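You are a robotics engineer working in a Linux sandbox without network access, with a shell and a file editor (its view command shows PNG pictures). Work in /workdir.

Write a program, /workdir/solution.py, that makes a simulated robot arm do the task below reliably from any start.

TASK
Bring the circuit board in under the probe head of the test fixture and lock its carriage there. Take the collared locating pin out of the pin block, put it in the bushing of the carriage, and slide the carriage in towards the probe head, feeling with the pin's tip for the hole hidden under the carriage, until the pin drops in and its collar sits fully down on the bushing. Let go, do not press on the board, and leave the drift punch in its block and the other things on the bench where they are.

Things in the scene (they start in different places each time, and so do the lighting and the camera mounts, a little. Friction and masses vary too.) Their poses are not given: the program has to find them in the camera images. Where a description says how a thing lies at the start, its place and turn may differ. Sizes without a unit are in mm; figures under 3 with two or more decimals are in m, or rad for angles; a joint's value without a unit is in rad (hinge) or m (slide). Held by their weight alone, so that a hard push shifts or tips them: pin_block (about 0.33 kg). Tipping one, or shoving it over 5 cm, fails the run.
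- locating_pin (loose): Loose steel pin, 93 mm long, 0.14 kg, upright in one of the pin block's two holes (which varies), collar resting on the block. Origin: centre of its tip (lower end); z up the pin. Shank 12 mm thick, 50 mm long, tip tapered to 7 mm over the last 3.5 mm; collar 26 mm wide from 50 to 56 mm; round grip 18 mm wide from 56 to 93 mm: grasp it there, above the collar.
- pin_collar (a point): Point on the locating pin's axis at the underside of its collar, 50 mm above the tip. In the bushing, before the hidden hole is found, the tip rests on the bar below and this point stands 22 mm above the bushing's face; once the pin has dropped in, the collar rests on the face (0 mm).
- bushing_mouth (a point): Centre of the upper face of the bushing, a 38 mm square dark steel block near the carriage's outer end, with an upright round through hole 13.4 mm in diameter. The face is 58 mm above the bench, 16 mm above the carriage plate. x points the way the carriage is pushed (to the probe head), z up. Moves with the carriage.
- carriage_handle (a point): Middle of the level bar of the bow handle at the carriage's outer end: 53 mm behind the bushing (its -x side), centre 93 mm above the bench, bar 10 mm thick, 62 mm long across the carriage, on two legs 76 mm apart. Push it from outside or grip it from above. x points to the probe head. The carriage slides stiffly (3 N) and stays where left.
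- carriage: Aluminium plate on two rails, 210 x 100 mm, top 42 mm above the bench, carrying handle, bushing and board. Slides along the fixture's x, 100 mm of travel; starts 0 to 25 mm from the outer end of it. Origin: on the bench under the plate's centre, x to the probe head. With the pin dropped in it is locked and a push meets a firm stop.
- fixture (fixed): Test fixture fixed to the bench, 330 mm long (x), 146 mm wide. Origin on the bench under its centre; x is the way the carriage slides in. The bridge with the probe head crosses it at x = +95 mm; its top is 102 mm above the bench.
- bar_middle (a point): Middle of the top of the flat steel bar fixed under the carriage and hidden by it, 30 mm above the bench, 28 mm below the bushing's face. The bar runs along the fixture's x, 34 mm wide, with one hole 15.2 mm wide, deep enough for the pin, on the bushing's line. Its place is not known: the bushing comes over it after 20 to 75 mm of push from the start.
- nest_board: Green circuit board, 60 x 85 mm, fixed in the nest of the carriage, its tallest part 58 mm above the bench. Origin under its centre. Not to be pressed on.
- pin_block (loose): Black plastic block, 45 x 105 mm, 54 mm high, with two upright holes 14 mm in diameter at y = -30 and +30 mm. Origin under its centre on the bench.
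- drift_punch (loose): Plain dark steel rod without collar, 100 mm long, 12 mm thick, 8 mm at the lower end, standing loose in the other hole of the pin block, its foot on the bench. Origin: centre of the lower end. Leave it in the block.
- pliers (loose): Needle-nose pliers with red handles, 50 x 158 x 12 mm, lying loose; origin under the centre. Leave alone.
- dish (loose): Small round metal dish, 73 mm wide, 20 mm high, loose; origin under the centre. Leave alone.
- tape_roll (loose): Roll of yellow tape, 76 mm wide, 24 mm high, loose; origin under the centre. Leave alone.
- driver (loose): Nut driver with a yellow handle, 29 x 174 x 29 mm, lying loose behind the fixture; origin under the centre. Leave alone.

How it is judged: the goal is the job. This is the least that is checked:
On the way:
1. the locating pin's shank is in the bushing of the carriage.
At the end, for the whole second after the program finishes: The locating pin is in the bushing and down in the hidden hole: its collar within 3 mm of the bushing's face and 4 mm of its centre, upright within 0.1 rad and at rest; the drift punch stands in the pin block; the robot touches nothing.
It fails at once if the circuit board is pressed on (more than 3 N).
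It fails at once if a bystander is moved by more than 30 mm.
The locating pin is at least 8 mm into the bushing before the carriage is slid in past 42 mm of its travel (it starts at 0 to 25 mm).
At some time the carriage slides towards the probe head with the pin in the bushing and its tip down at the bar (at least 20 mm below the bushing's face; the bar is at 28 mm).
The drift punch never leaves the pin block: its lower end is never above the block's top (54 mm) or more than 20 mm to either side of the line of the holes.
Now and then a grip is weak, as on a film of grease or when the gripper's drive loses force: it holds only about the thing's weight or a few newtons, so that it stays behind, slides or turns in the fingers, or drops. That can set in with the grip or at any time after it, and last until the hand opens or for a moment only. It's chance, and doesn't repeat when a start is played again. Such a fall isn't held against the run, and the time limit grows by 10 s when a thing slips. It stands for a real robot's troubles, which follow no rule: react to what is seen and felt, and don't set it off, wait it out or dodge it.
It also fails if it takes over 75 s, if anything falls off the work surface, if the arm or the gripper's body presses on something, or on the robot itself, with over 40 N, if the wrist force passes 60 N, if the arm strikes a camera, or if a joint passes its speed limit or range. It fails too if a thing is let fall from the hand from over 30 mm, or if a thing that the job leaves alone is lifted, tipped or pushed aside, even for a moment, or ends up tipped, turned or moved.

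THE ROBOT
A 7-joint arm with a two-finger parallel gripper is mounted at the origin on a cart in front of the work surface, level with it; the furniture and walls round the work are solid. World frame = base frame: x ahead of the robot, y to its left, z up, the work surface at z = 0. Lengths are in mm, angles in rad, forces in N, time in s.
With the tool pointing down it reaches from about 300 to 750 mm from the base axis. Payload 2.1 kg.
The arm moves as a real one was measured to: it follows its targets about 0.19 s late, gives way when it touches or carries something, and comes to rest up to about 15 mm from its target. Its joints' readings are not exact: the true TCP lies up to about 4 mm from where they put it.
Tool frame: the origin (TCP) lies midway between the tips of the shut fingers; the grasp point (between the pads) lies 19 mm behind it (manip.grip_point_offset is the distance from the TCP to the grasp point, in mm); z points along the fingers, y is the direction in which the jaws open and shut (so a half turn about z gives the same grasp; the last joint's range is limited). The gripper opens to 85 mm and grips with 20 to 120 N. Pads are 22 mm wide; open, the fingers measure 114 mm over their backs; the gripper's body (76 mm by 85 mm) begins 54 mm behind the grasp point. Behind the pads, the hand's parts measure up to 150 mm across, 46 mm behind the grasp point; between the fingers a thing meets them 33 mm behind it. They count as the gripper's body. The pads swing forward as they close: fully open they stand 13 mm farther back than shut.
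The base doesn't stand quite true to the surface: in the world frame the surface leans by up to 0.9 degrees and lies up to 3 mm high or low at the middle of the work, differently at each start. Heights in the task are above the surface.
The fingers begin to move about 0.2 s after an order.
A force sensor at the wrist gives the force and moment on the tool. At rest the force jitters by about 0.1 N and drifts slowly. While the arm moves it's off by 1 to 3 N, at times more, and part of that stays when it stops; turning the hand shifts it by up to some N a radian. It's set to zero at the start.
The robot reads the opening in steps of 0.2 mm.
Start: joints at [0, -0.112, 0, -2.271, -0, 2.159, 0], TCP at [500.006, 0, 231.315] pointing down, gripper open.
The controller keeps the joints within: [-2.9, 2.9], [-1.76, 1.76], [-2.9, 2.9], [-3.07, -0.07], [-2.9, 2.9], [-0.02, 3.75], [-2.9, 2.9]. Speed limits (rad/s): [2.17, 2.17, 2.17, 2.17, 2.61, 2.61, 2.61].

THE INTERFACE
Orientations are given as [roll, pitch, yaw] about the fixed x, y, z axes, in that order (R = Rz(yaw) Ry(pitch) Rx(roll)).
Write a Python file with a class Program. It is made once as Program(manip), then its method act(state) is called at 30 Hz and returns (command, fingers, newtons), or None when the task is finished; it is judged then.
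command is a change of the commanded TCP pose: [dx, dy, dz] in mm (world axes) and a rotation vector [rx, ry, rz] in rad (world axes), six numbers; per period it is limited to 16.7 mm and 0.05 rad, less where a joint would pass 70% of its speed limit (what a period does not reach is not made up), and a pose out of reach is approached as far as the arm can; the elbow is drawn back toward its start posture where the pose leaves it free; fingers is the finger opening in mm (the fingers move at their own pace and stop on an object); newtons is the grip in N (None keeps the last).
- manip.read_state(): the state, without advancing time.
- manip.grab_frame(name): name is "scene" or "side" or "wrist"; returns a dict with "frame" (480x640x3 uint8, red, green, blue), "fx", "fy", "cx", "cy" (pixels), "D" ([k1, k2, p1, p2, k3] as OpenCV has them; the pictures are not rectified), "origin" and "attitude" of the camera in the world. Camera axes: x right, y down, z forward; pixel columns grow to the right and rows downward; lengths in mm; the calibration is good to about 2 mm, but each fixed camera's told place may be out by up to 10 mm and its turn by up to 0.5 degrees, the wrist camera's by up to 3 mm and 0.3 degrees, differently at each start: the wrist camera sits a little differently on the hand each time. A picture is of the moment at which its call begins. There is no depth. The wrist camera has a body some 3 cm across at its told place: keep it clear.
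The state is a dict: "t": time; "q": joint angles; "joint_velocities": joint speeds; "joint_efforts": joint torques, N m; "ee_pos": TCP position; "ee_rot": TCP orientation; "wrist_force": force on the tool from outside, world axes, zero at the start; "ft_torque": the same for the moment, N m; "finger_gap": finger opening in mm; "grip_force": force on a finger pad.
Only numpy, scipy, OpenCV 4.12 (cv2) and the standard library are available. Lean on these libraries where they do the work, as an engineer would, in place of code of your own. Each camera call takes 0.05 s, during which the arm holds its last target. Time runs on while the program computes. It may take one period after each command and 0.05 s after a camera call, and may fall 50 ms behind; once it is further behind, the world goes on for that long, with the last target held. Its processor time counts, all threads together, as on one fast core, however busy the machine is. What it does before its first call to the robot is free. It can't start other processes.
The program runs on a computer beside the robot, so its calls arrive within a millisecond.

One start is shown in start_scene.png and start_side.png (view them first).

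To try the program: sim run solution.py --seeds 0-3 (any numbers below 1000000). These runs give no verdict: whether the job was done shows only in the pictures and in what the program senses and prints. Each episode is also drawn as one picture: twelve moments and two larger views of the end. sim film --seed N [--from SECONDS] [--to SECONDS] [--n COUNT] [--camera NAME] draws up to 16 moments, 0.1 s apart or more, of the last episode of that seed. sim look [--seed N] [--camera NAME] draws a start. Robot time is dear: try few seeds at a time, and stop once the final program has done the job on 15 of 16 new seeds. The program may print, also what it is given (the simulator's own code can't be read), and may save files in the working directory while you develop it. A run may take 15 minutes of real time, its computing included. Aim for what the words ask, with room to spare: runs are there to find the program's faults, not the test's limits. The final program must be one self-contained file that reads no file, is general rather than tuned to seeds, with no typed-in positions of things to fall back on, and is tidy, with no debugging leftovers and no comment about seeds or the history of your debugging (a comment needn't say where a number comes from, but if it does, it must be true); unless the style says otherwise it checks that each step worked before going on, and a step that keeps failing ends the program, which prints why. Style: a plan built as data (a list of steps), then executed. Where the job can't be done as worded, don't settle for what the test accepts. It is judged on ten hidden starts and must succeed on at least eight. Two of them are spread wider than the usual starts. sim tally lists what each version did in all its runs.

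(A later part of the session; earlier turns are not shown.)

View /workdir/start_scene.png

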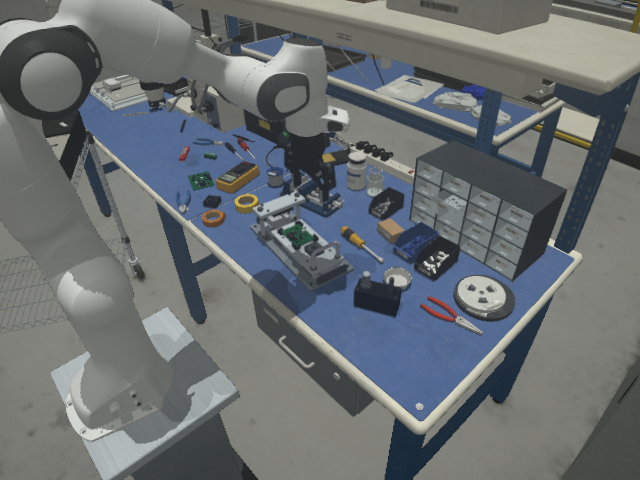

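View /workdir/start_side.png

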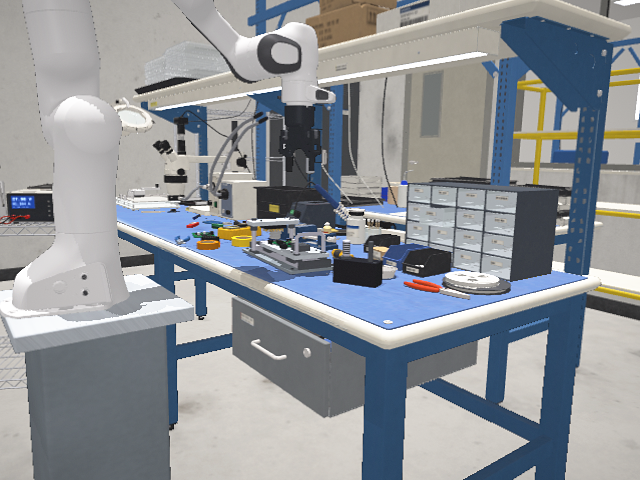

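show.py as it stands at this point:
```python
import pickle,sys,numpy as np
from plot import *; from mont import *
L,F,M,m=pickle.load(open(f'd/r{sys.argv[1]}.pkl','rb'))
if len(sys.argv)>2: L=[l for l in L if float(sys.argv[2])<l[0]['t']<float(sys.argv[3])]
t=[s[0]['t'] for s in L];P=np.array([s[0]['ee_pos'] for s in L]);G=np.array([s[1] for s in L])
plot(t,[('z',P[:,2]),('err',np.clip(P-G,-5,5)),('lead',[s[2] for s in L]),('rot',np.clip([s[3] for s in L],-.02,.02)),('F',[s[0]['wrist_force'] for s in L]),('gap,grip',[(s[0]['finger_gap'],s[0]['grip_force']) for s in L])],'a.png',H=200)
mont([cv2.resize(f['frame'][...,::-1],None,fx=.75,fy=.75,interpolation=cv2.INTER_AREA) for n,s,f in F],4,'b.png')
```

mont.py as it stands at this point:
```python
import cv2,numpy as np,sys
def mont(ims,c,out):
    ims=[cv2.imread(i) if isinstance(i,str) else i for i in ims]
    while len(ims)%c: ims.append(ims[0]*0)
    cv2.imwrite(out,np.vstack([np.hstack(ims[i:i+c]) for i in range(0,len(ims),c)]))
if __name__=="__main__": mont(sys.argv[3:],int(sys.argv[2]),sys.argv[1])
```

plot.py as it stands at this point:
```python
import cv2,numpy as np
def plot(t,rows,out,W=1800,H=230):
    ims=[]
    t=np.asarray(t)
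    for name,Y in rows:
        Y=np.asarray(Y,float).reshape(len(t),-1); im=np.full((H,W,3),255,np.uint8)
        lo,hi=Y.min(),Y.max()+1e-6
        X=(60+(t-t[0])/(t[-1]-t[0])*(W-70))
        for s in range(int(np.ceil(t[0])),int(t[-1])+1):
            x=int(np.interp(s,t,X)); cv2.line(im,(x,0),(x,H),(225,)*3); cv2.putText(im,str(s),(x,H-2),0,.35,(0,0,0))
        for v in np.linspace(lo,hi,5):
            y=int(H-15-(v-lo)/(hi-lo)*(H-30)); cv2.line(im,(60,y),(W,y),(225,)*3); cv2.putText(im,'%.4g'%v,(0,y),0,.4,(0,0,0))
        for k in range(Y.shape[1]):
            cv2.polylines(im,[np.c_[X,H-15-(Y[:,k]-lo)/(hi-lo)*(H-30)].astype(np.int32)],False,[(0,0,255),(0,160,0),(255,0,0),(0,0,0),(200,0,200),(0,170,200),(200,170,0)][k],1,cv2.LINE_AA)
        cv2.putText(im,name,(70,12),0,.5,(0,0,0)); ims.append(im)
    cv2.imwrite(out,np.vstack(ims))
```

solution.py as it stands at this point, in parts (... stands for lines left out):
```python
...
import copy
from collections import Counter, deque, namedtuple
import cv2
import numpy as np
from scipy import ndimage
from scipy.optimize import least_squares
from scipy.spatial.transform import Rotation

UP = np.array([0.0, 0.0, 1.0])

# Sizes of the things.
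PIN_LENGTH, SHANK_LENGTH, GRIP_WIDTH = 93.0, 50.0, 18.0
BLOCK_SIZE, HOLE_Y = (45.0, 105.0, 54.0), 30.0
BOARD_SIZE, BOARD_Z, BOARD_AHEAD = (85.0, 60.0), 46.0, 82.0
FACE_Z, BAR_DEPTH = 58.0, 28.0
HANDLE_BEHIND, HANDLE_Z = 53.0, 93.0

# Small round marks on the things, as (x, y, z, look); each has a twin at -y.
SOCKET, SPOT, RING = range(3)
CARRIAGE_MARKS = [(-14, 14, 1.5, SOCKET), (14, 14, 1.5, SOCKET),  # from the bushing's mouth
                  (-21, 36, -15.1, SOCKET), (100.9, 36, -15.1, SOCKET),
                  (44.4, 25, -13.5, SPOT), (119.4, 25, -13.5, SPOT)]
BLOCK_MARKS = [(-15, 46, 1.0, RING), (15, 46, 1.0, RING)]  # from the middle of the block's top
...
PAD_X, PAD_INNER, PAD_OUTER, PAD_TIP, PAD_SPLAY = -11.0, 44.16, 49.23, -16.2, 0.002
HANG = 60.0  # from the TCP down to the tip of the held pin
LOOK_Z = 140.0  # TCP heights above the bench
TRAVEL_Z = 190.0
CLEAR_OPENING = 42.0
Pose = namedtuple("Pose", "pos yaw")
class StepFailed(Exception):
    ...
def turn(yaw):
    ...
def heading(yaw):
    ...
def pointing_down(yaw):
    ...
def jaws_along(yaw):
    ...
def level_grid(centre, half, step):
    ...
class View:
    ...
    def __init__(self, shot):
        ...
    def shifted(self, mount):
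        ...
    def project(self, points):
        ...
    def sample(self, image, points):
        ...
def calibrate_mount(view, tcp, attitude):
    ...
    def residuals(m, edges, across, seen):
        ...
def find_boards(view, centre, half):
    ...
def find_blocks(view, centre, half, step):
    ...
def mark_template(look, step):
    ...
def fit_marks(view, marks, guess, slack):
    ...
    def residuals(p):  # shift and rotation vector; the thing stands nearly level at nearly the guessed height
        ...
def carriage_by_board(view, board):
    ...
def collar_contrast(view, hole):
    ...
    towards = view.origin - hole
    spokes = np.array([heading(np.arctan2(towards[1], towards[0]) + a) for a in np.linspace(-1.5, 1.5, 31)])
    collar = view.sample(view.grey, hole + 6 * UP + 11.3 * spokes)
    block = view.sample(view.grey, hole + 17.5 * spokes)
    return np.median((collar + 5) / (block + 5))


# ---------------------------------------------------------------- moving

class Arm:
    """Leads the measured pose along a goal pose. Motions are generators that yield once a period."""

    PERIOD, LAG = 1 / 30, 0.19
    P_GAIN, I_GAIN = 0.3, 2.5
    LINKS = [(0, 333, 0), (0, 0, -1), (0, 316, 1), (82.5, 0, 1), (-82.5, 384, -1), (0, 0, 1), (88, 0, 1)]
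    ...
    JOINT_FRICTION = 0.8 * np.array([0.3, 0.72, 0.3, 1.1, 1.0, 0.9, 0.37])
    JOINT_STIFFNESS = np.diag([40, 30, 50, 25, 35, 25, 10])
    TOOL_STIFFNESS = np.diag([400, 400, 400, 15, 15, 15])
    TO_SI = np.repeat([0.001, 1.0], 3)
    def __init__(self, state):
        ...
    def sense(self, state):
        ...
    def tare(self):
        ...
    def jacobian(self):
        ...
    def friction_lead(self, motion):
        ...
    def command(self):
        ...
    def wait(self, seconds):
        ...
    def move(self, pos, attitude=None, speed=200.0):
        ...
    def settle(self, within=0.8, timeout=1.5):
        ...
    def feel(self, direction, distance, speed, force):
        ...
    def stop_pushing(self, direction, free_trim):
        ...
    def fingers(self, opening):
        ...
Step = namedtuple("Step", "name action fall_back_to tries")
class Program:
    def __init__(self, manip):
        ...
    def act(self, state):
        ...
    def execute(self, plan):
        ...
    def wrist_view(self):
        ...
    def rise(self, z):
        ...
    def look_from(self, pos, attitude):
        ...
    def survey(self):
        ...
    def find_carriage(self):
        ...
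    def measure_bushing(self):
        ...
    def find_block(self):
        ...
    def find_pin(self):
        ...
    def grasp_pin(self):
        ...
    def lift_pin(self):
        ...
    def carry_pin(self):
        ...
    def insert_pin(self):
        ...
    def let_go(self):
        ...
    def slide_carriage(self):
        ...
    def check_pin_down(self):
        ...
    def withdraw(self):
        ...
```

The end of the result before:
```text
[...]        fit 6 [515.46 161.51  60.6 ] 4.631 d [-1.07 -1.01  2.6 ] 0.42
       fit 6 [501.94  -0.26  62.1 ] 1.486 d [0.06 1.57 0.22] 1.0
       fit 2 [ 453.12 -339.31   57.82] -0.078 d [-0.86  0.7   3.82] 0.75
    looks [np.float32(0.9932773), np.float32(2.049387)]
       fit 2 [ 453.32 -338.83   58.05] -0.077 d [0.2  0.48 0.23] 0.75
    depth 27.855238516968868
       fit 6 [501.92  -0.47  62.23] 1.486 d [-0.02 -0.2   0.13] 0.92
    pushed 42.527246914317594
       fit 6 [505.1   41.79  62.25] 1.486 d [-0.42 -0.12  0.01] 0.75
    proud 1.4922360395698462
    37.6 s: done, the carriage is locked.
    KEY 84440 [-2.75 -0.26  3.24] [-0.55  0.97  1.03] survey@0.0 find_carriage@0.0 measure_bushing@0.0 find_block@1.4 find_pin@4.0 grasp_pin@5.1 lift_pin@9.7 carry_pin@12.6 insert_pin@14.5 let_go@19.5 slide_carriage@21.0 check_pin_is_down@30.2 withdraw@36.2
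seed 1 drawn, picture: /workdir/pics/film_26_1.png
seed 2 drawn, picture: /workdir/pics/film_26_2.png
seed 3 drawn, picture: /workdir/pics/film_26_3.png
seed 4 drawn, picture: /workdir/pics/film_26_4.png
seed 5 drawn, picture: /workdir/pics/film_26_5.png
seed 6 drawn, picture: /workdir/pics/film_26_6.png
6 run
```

```bash
cd /workdir; python3 show.py 84666 8 24; cp a.png c.png; python3 show.py 80324 8 21; python3 - <<'E'
import pickle,glob
from mont import *
ims=[]
for f in ['80990','81914','80812','80773','84666','80324','84440']:
    L,F,M,m=pickle.load(open(f'd/r{f}.pkl','rb'))
    for n,s,fr in F:
        if 10<s['finger_gap']<25: ims.append(cv2.resize(fr['frame'][230:420,290:440,::-1],None,fx=2.5,fy=2.5,interpolation=cv2.INTER_CUBIC));print(s['finger_gap'])
mont(ims,5,'b.png')
E
```

View /workdir/c.png

View /workdir/a.png

View /workdir/b.png

```text
16.472
16.472
16.472
16.472
16.472
16.472
16.472
16.472
16.240000000000002
16.240000000000002
16.240000000000002
16.240000000000002
16.240000000000002
16.240000000000002
```

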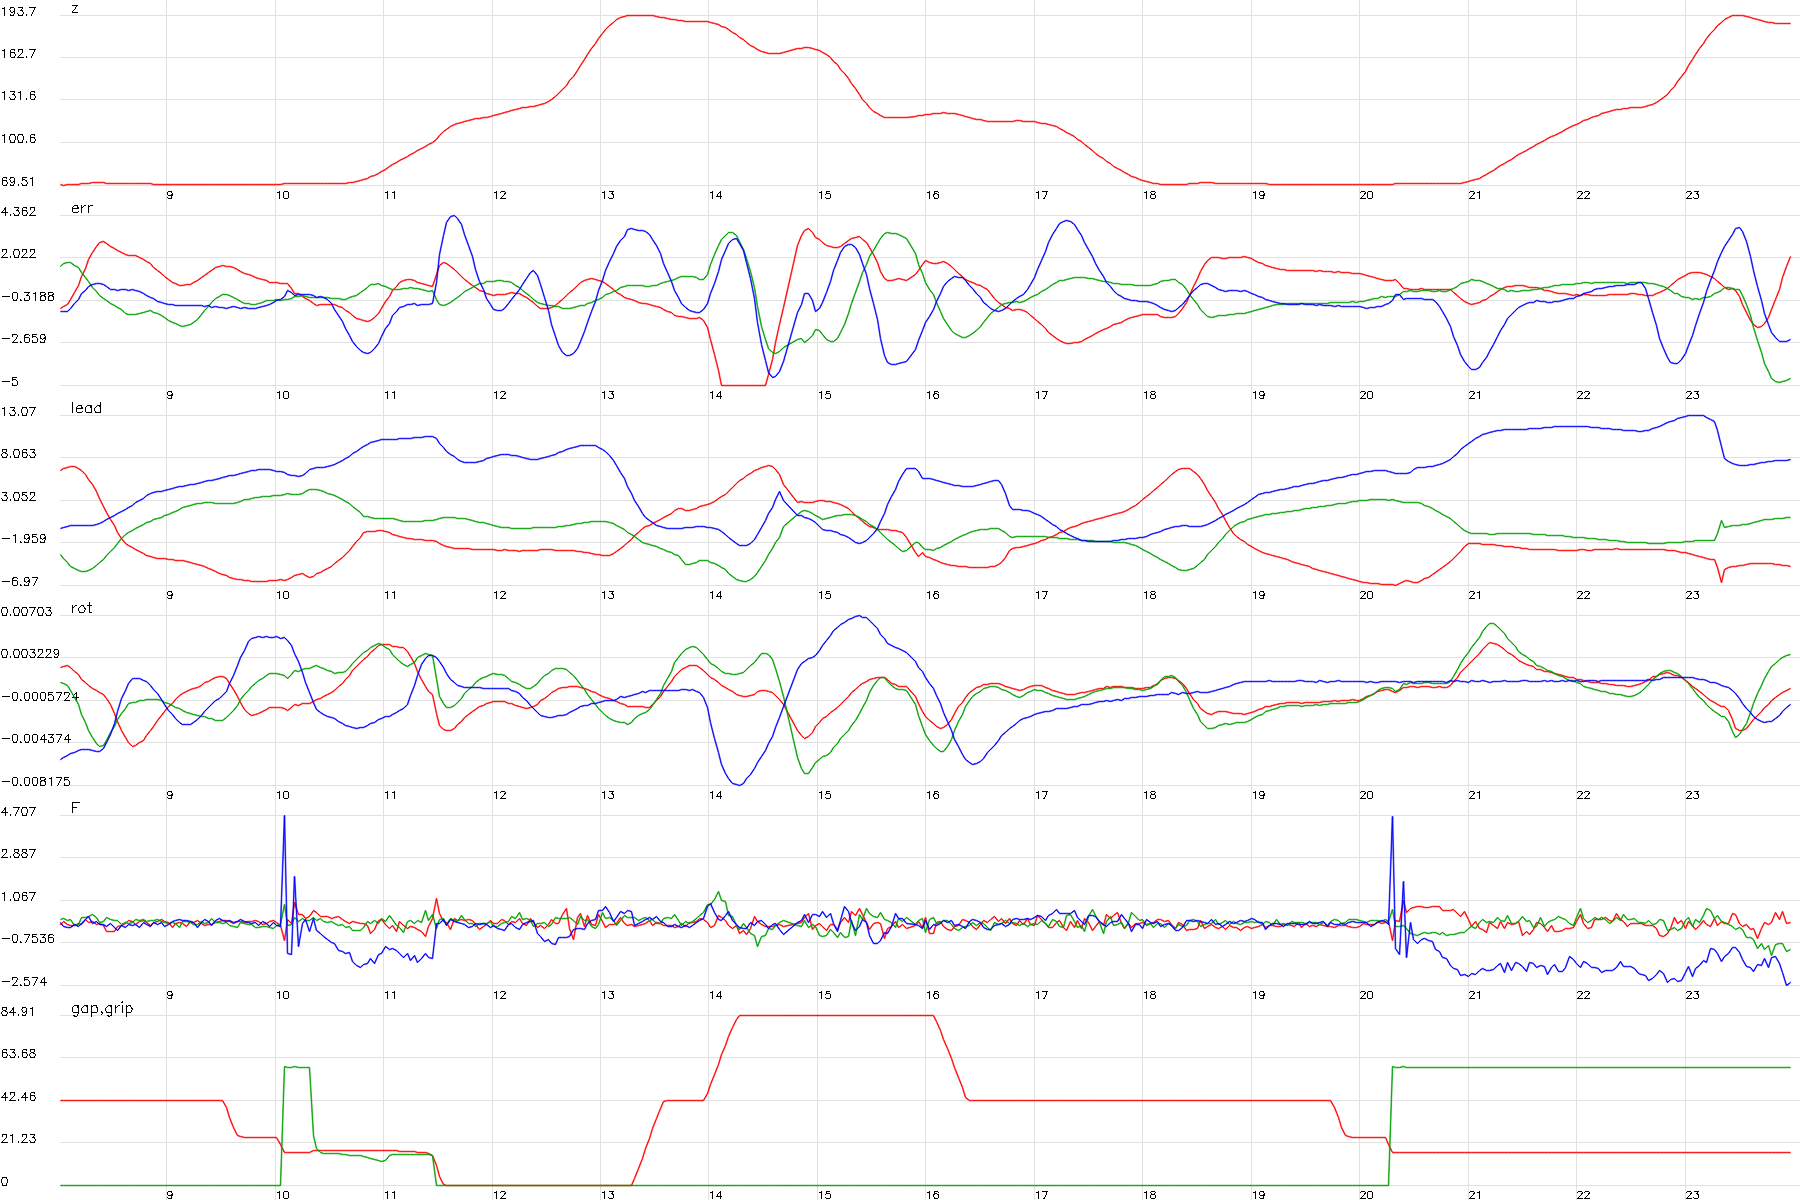

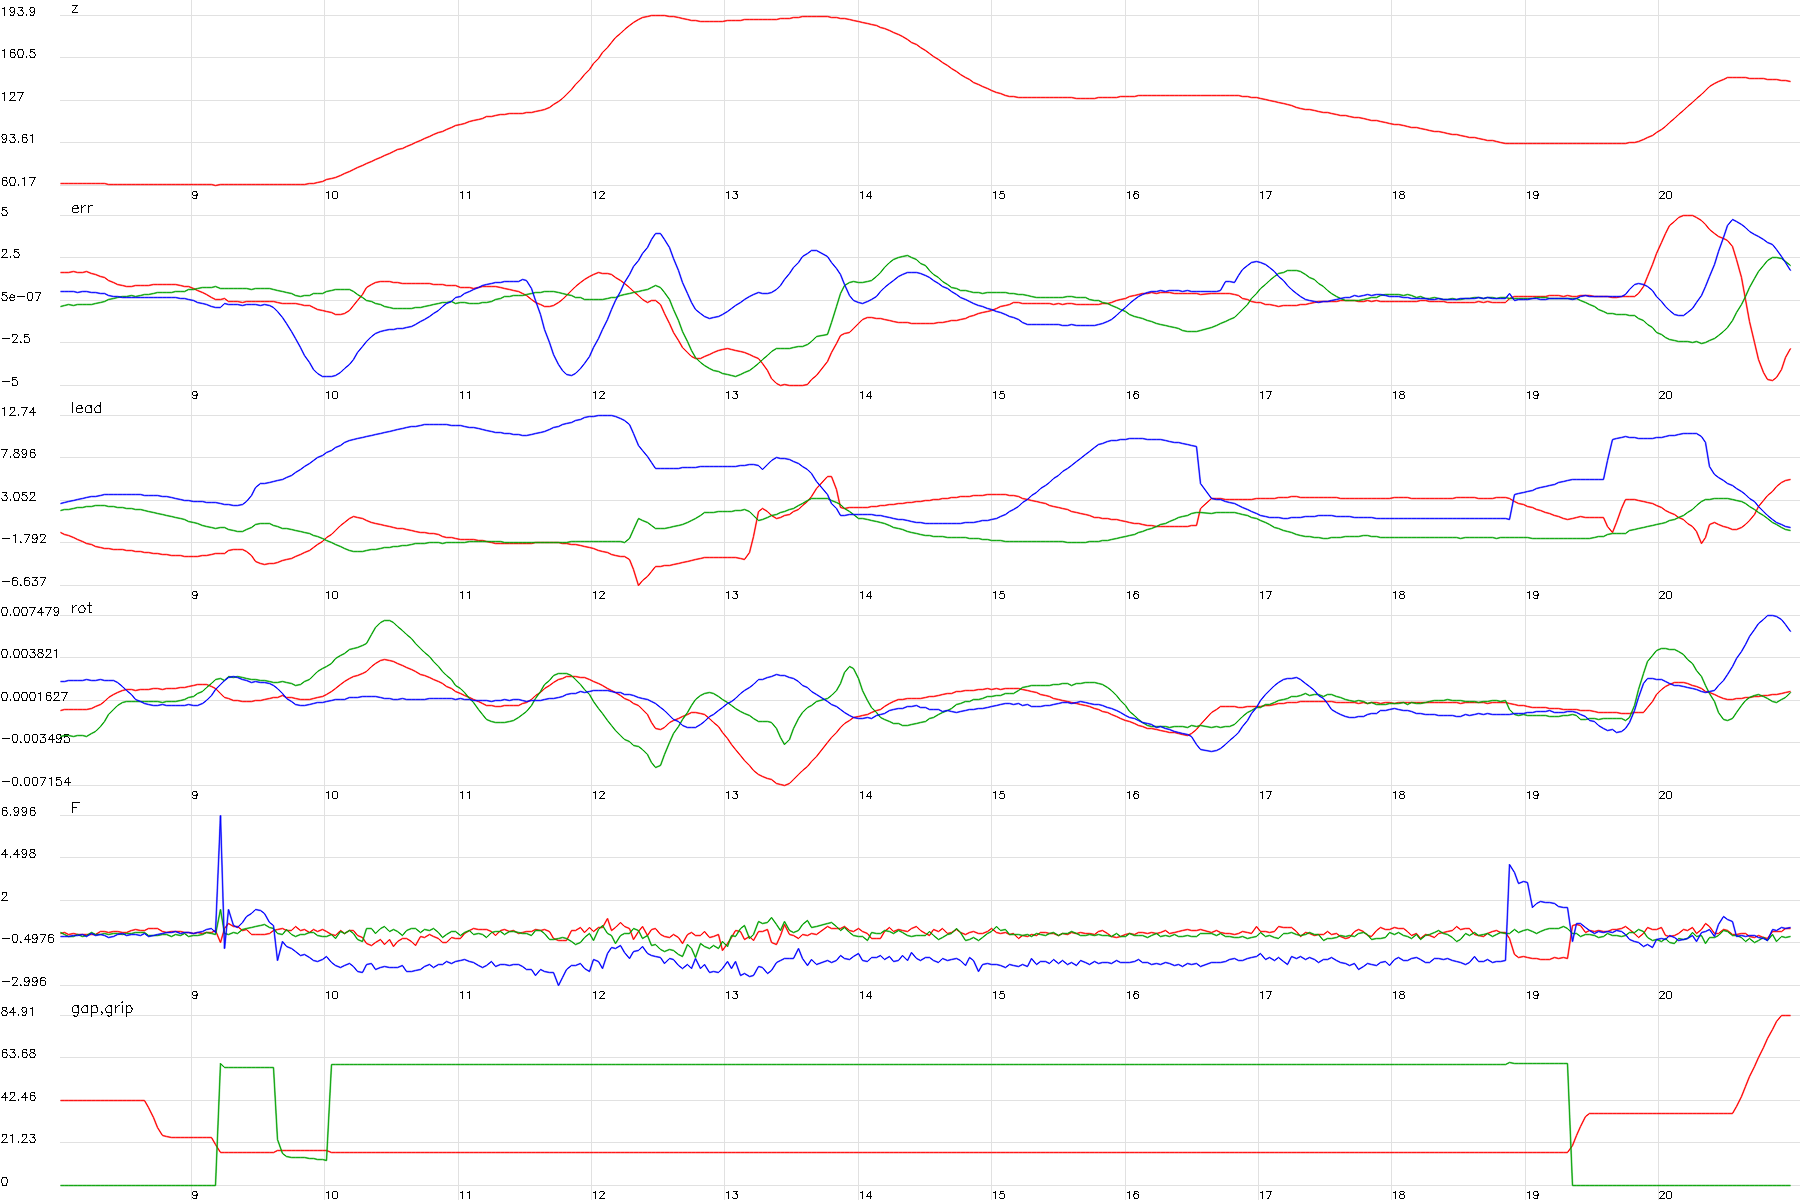

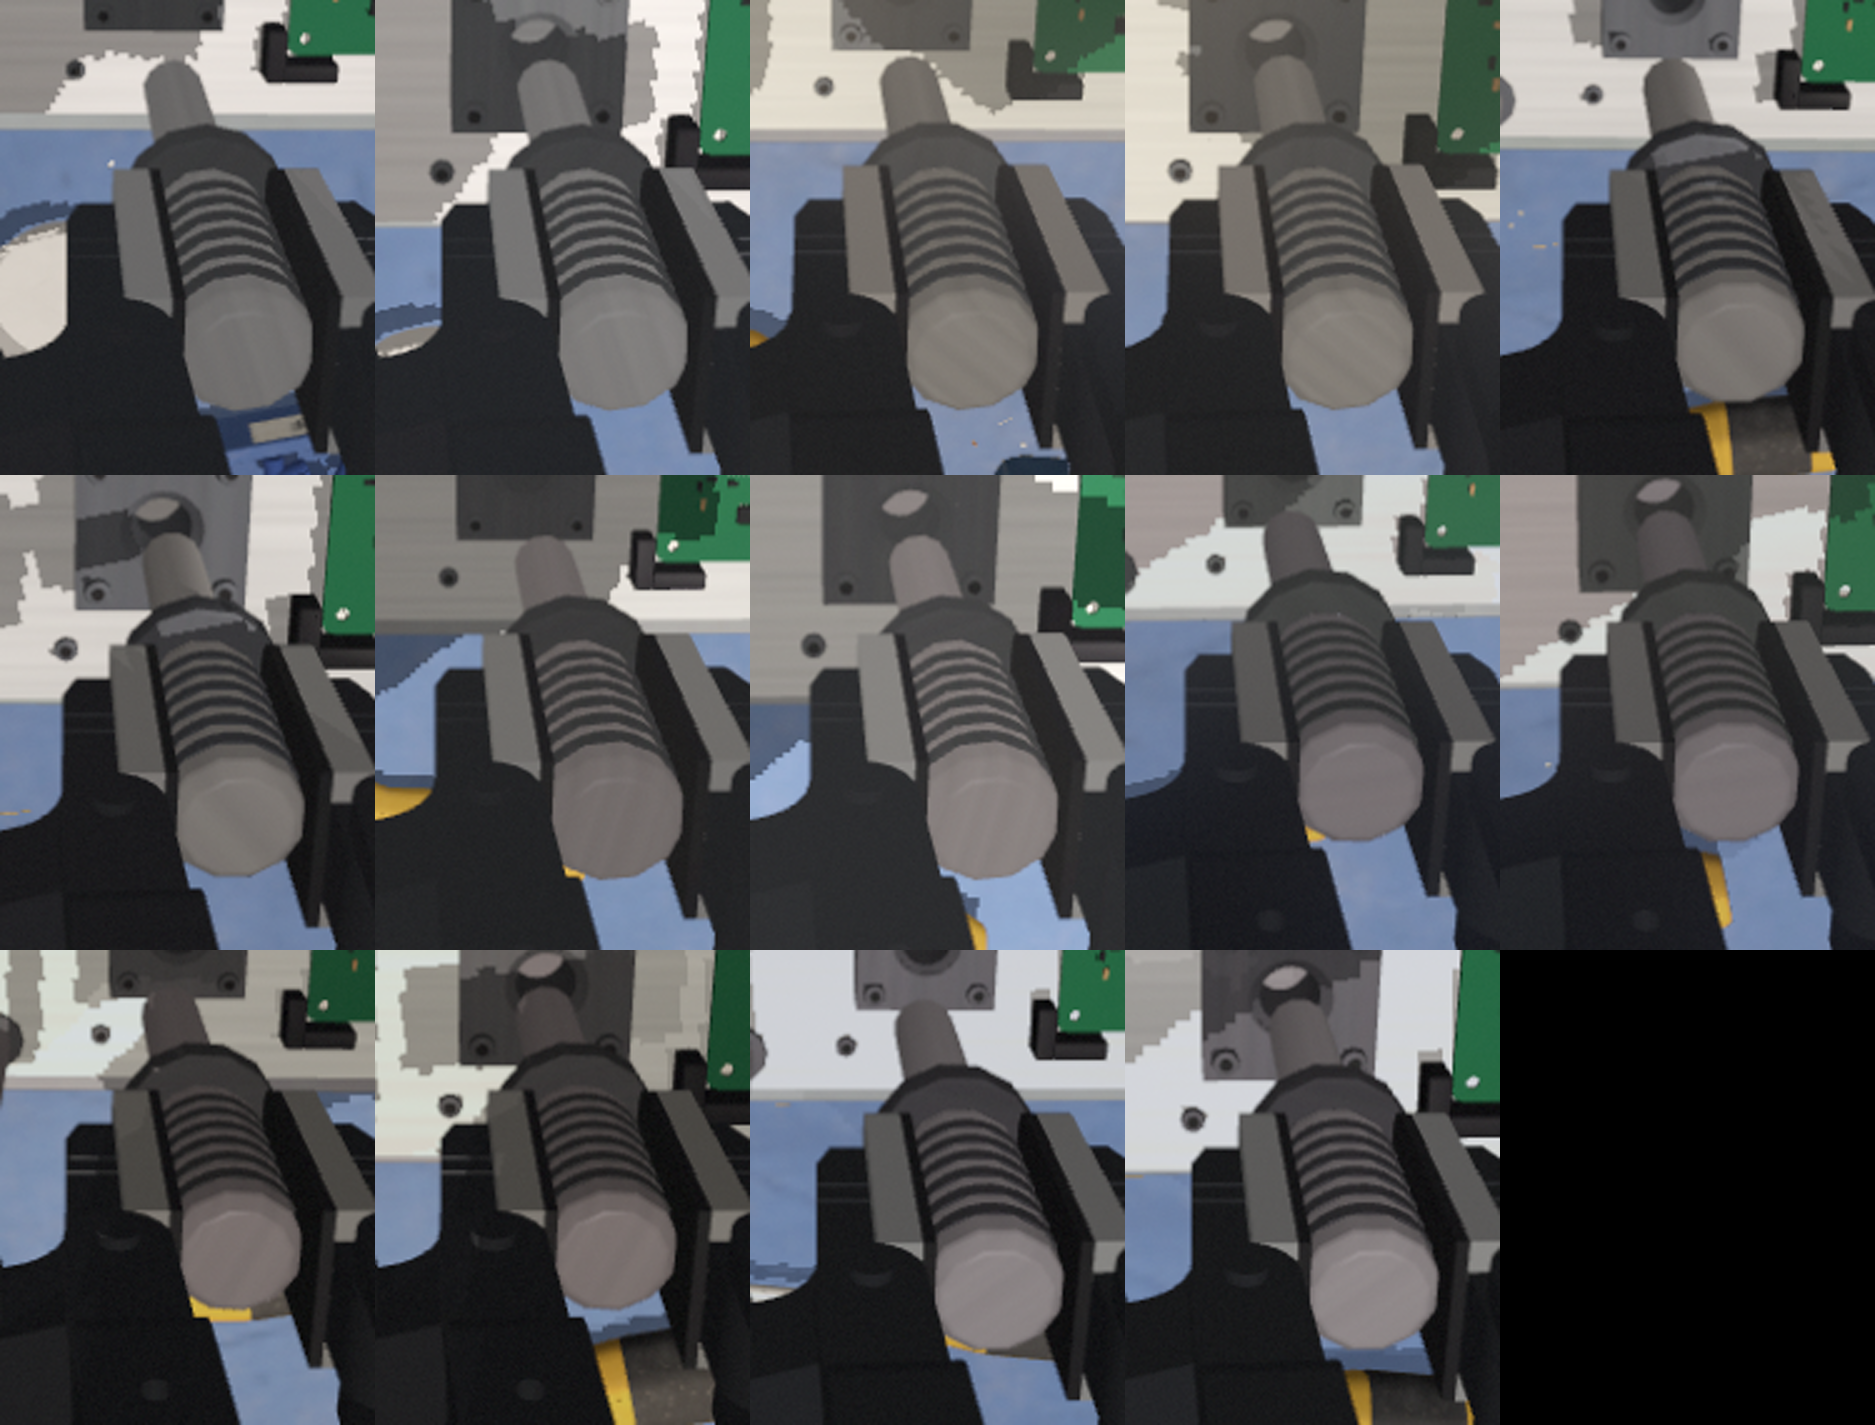

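```bash
cd /workdir; cat > t3.py <<'E'
import pickle
from solution import *
from plot import *
rows=[];h=np.arange(50,96,.1)
for f in ['80990','81914','80812','80773','84666','80324','84440']:
    L,F,M,m=pickle.load(open(f'd/r{f}.pkl','rb'))
    n,s,fr=[x for x in F if 10<x[1]['finger_gap']<25][-1];v=View(fr).shifted(m);R=Rotation.from_euler('xyz',s['ee_rot'])
    rows.append(np.mean([v.sample(v.grey,s['ee_pos']+R.apply(np.c_[-9*np.cos(a)+0*h,9*np.sin(a)+0*h,60-h])) for a in np.linspace(0,.5,6)],0))
plot(h,[('g',np.array(rows).T)],'a.png',H=500)
E
python3 t3.py
```

View /workdir/a.png

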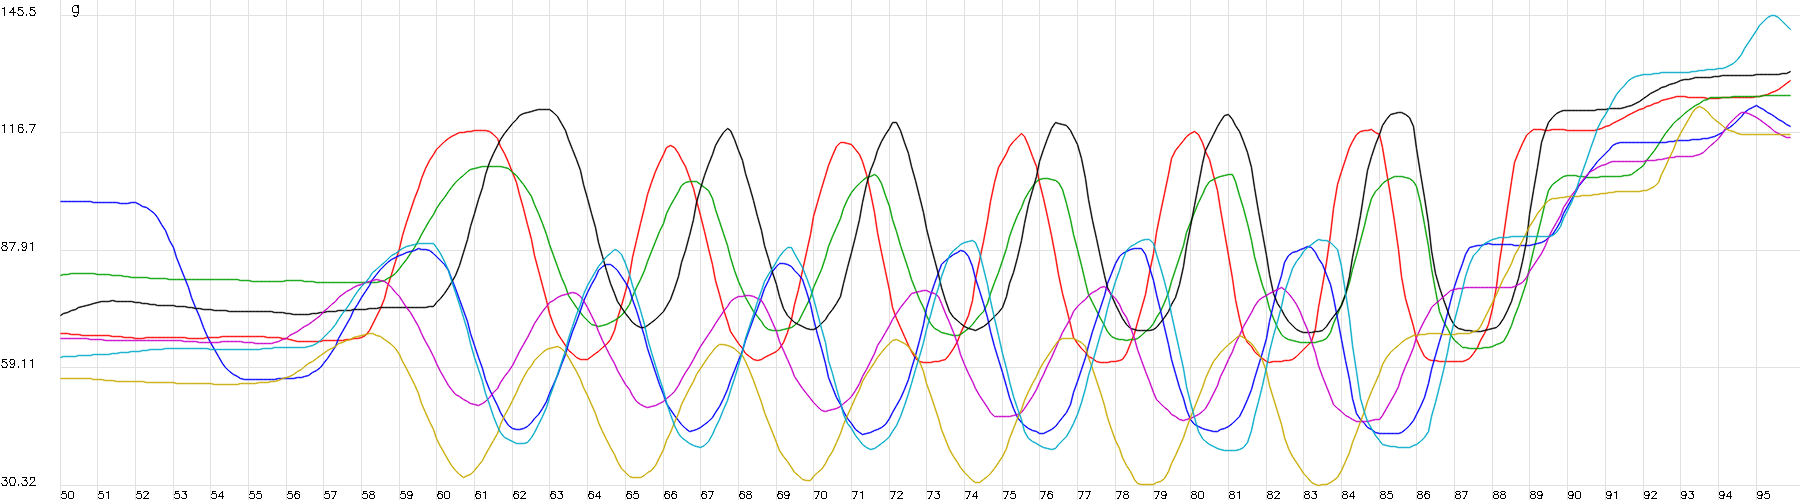

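```bash
cd /workdir; python3 - <<'E'
s=open('solution.py').read()
b=s.index('# ---------------------------------------------------------------- moving')
s=s[:b]+'''def pin_match(view, tips, axes):
    """How well the picture shows the pin's grooves and outline, 0 to 1, for each tip place and axis."""
    tips, axes = np.broadcast_arrays(tips, axes)
    across = np.cross(axes, view.origin - tips)
    across /= np.linalg.norm(across, axis=1, keepdims=True)
    frames = np.stack([np.cross(across, axes), across, axes], 1)
    colour = np.log(view.rgb + 10)

    def arcs(radius, heights, angles):  # angle 0 faces the camera
        points = [(radius * np.cos(a), radius * np.sin(a), h) for h in heights for a in angles]
        return view.sample(colour, tips[:, None] + points @ frames)

    def rim(radius, height, angles):
        jump = arcs(radius + 0.6, [height], angles) - arcs(radius - 0.7, [height], angles)
        return np.tanh(np.abs(jump).mean(-1) / 0.2).mean(1)

    front, half = np.linspace(-0.9, 0.9, 5), np.linspace(-1.4, 1.4, 9)
    lands = arcs(GRIP_WIDTH / 2, GROOVES + GROOVE_PITCH / 2, front)
    grooves = np.tanh((lands - arcs(GRIP_WIDTH / 2, GROOVES, front)).mean(-1) / 0.4).mean(1)
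    outline = (rim(GRIP_WIDTH / 2, PIN_LENGTH - 1.5, np.pi + half) + rim(COLLAR_WIDTH / 2, SHANK_LENGTH, 0.8 * half)
               + rim(SHANK_WIDTH / 2, TAPER_LENGTH, half))
    return (grooves + outline) / 4


def pin_in_hand(view, tcp, attitude):
    """How the held pin has slid and turned between the pads: (tip in the tool frame, tilt about tool y, match)."""
    def best(slides, tilts, sideways):
        slide, tilt, x = (a.ravel() for a in np.meshgrid(slides, tilts, sideways))
        held = (PIN_LENGTH - HANG - slide) / 2  # from the TCP back to the middle of the gripped length
        axes = np.c_[-np.sin(tilt), 0 * tilt, -np.cos(tilt)]
        tips = np.c_[x, 0 * x, -held] - axes * (PIN_LENGTH - held)[:, None]
        match = pin_match(view, tcp + attitude.apply(tips), attitude.apply(axes)) - 0.01 * x ** 2
        i = match.argmax()
        return slide[i], tilt[i], tips[i], match[i]

    slide, tilt, _, _ = best(np.arange(-5, 29, 1.0), np.arange(-0.3, 0.31, 0.02), [0])
    _, tilt, tip, match = best(slide + np.arange(-3, 3.1, 0.5), tilt + np.arange(-0.03, 0.031, 0.01),
                               np.arange(-2, 2.1, 0.4))
    return tip, tilt, match


def pin_in_hole(view, mouth):
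    """How deep a pin standing in a hole appears to be: (depth of its tip, match)."""
    leans = np.linspace(-0.075, 0.075, 7)
    depth, x, y = (a.ravel() for a in np.meshgrid(np.arange(10, SHANK_LENGTH + 4, 1.0), leans, leans))
    axes = np.c_[x, y, np.sqrt(1 - x * x - y * y)]
    match = pin_match(view, mouth - 10 * UP - axes * (depth - 10)[:, None], axes)
    return depth[match.argmax()], match.max(), axes[match.argmax()]


'''+s[b:]
s=s.replace('''PIN_LENGTH, SHANK_LENGTH, GRIP_WIDTH = 93.0, 50.0, 18.0
''','''PIN_LENGTH, SHANK_LENGTH, TAPER_LENGTH = 93.0, 50.0, 3.5
SHANK_WIDTH, COLLAR_WIDTH, GRIP_WIDTH = 12.0, 26.0, 18.0
GROOVE_PITCH = 4.6
GROOVES = 61.3 + GROOVE_PITCH * np.arange(6)  # dark rings on the pin's grip, from its tip
''')
open('solution.py','w').write(s)
E
cat > t4.py <<'E'
import pickle,time,solution
from solution import *
np.set_printoptions(precision=2,suppress=True,linewidth=200)
D=[pickle.load(open(f'd/r{f}.pkl','rb')) for f in ['80990','81914','80812','80773','84666','80324','84440']]
for g in (60.3,60.8,61.3,61.8,62.3,62.8):
  solution.GROOVES=g+4.6*np.arange(6)
  r=[pin_in_hand(View(fr).shifted(m),s['ee_pos'],Rotation.from_euler('xyz',s['ee_rot'])) for L,F,M,m in D for n,s,fr in F if 10<s['finger_gap']<25];print(g,np.mean([np.r_[x] for x in r],0)*[1,1,1,100,100])
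solution.GROOVES=61.8+4.6*np.arange(6)
for L,F,M,m in D:
    for n,s,fr in F:
        if 10<s['finger_gap']<25: t=time.process_time();print('hand',np.r_[pin_in_hand(View(fr).shifted(m),s['ee_pos'],Rotation.from_euler('xyz',s['ee_rot']))],round(time.process_time()-t,3))
    for n,s,fr in (F[3],F[-2],F[-1]):
        v=View(fr).shifted(m);R=Rotation.from_euler('xyz',s['ee_rot']);p,_=fit_marks(v,CARRIAGE_MARKS,Pose(s['ee_pos']+R.apply([-12,0,82]),s['ee_rot'][2]+np.pi/2),14)
        print('     hole',np.r_[pin_in_hole(v,p.pos)])
E
python3 t4.py
```

```text
60.3 [ 0.05  0.   59.95 -0.21 71.94]
60.8 [-0.69  0.   58.7  -1.36 71.47]
61.3 [-0.45  0.   59.06 -0.93 71.81]
61.8 [-0.11  0.   60.42 -1.07 72.29]
62.3 [ 0.11  0.   61.21 -0.93 73.77]
62.8 [ 0.3   0.   61.28 -0.57 74.95]
hand [ 0.43  0.   60.5  -0.01  0.79] 0.013
hand [-0.33  0.   60.48 -0.02  0.73] 0.013
     hole [11.    0.51 -0.03  0.07  1.  ]
     hole [10.    0.48 -0.07  0.02  1.  ]
     hole [35.    0.46 -0.07  0.05  1.  ]
hand [-0.71  0.   58.48 -0.02  0.72] 0.014
hand [-1.11  0.   57.98 -0.02  0.65] 0.013
     hole [10.    0.36 -0.07  0.    1.  ]
     hole [23.    0.36 -0.03 -0.03  1.  ]
     hole [40.    0.28 -0.07  0.02  1.  ]
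hand [ 0.03  0.   61.5  -0.01  0.81] 0.014
hand [-1.16  0.   58.5  -0.01  0.71] 0.013
     hole [10.    0.45 -0.05  0.07  1.  ]
     hole [17.    0.52 -0.03  0.    1.  ]
     hole [39.    0.57 -0.07  0.05  1.  ]
hand [ 1.6   0.   60.    0.    0.66] 0.015
hand [ 1.6   0.   60.    0.    0.69] 0.014
     hole [12.    0.44 -0.03  0.07  1.  ]
     hole [10.    0.34 -0.05  0.07  1.  ]
     hole [10.    0.28  0.   -0.03  1.  ]
hand [-1.14  0.   61.48 -0.02  0.67] 0.013
hand [-1.15  0.   61.98 -0.02  0.71] 0.013
     hole [12.    0.44  0.    0.05  1.  ]
     hole [35.    0.42  0.05  0.02  1.  ]
     hole [36.    0.5  -0.07  0.05  1.  ]
hand [ 1.13 -0.   59.98  0.02  0.72] 0.014
hand [ 0.   -0.   61.    0.    0.78] 0.013
     hole [12.    0.51  0.    0.02  1.  ]
     hole [21.    0.59 -0.05 -0.03  1.  ]
     hole [42.    0.59 -0.07  0.02  1.  ]
hand [-0.35  0.   61.98 -0.02  0.75] 0.014
hand [-0.35  0.   61.98 -0.02  0.73] 0.013
     hole [13.    0.51 -0.03  0.07  1.  ]
     hole [20.    0.55  0.    0.    1.  ]
     hole [39.    0.53 -0.07  0.05  1.  ]
```

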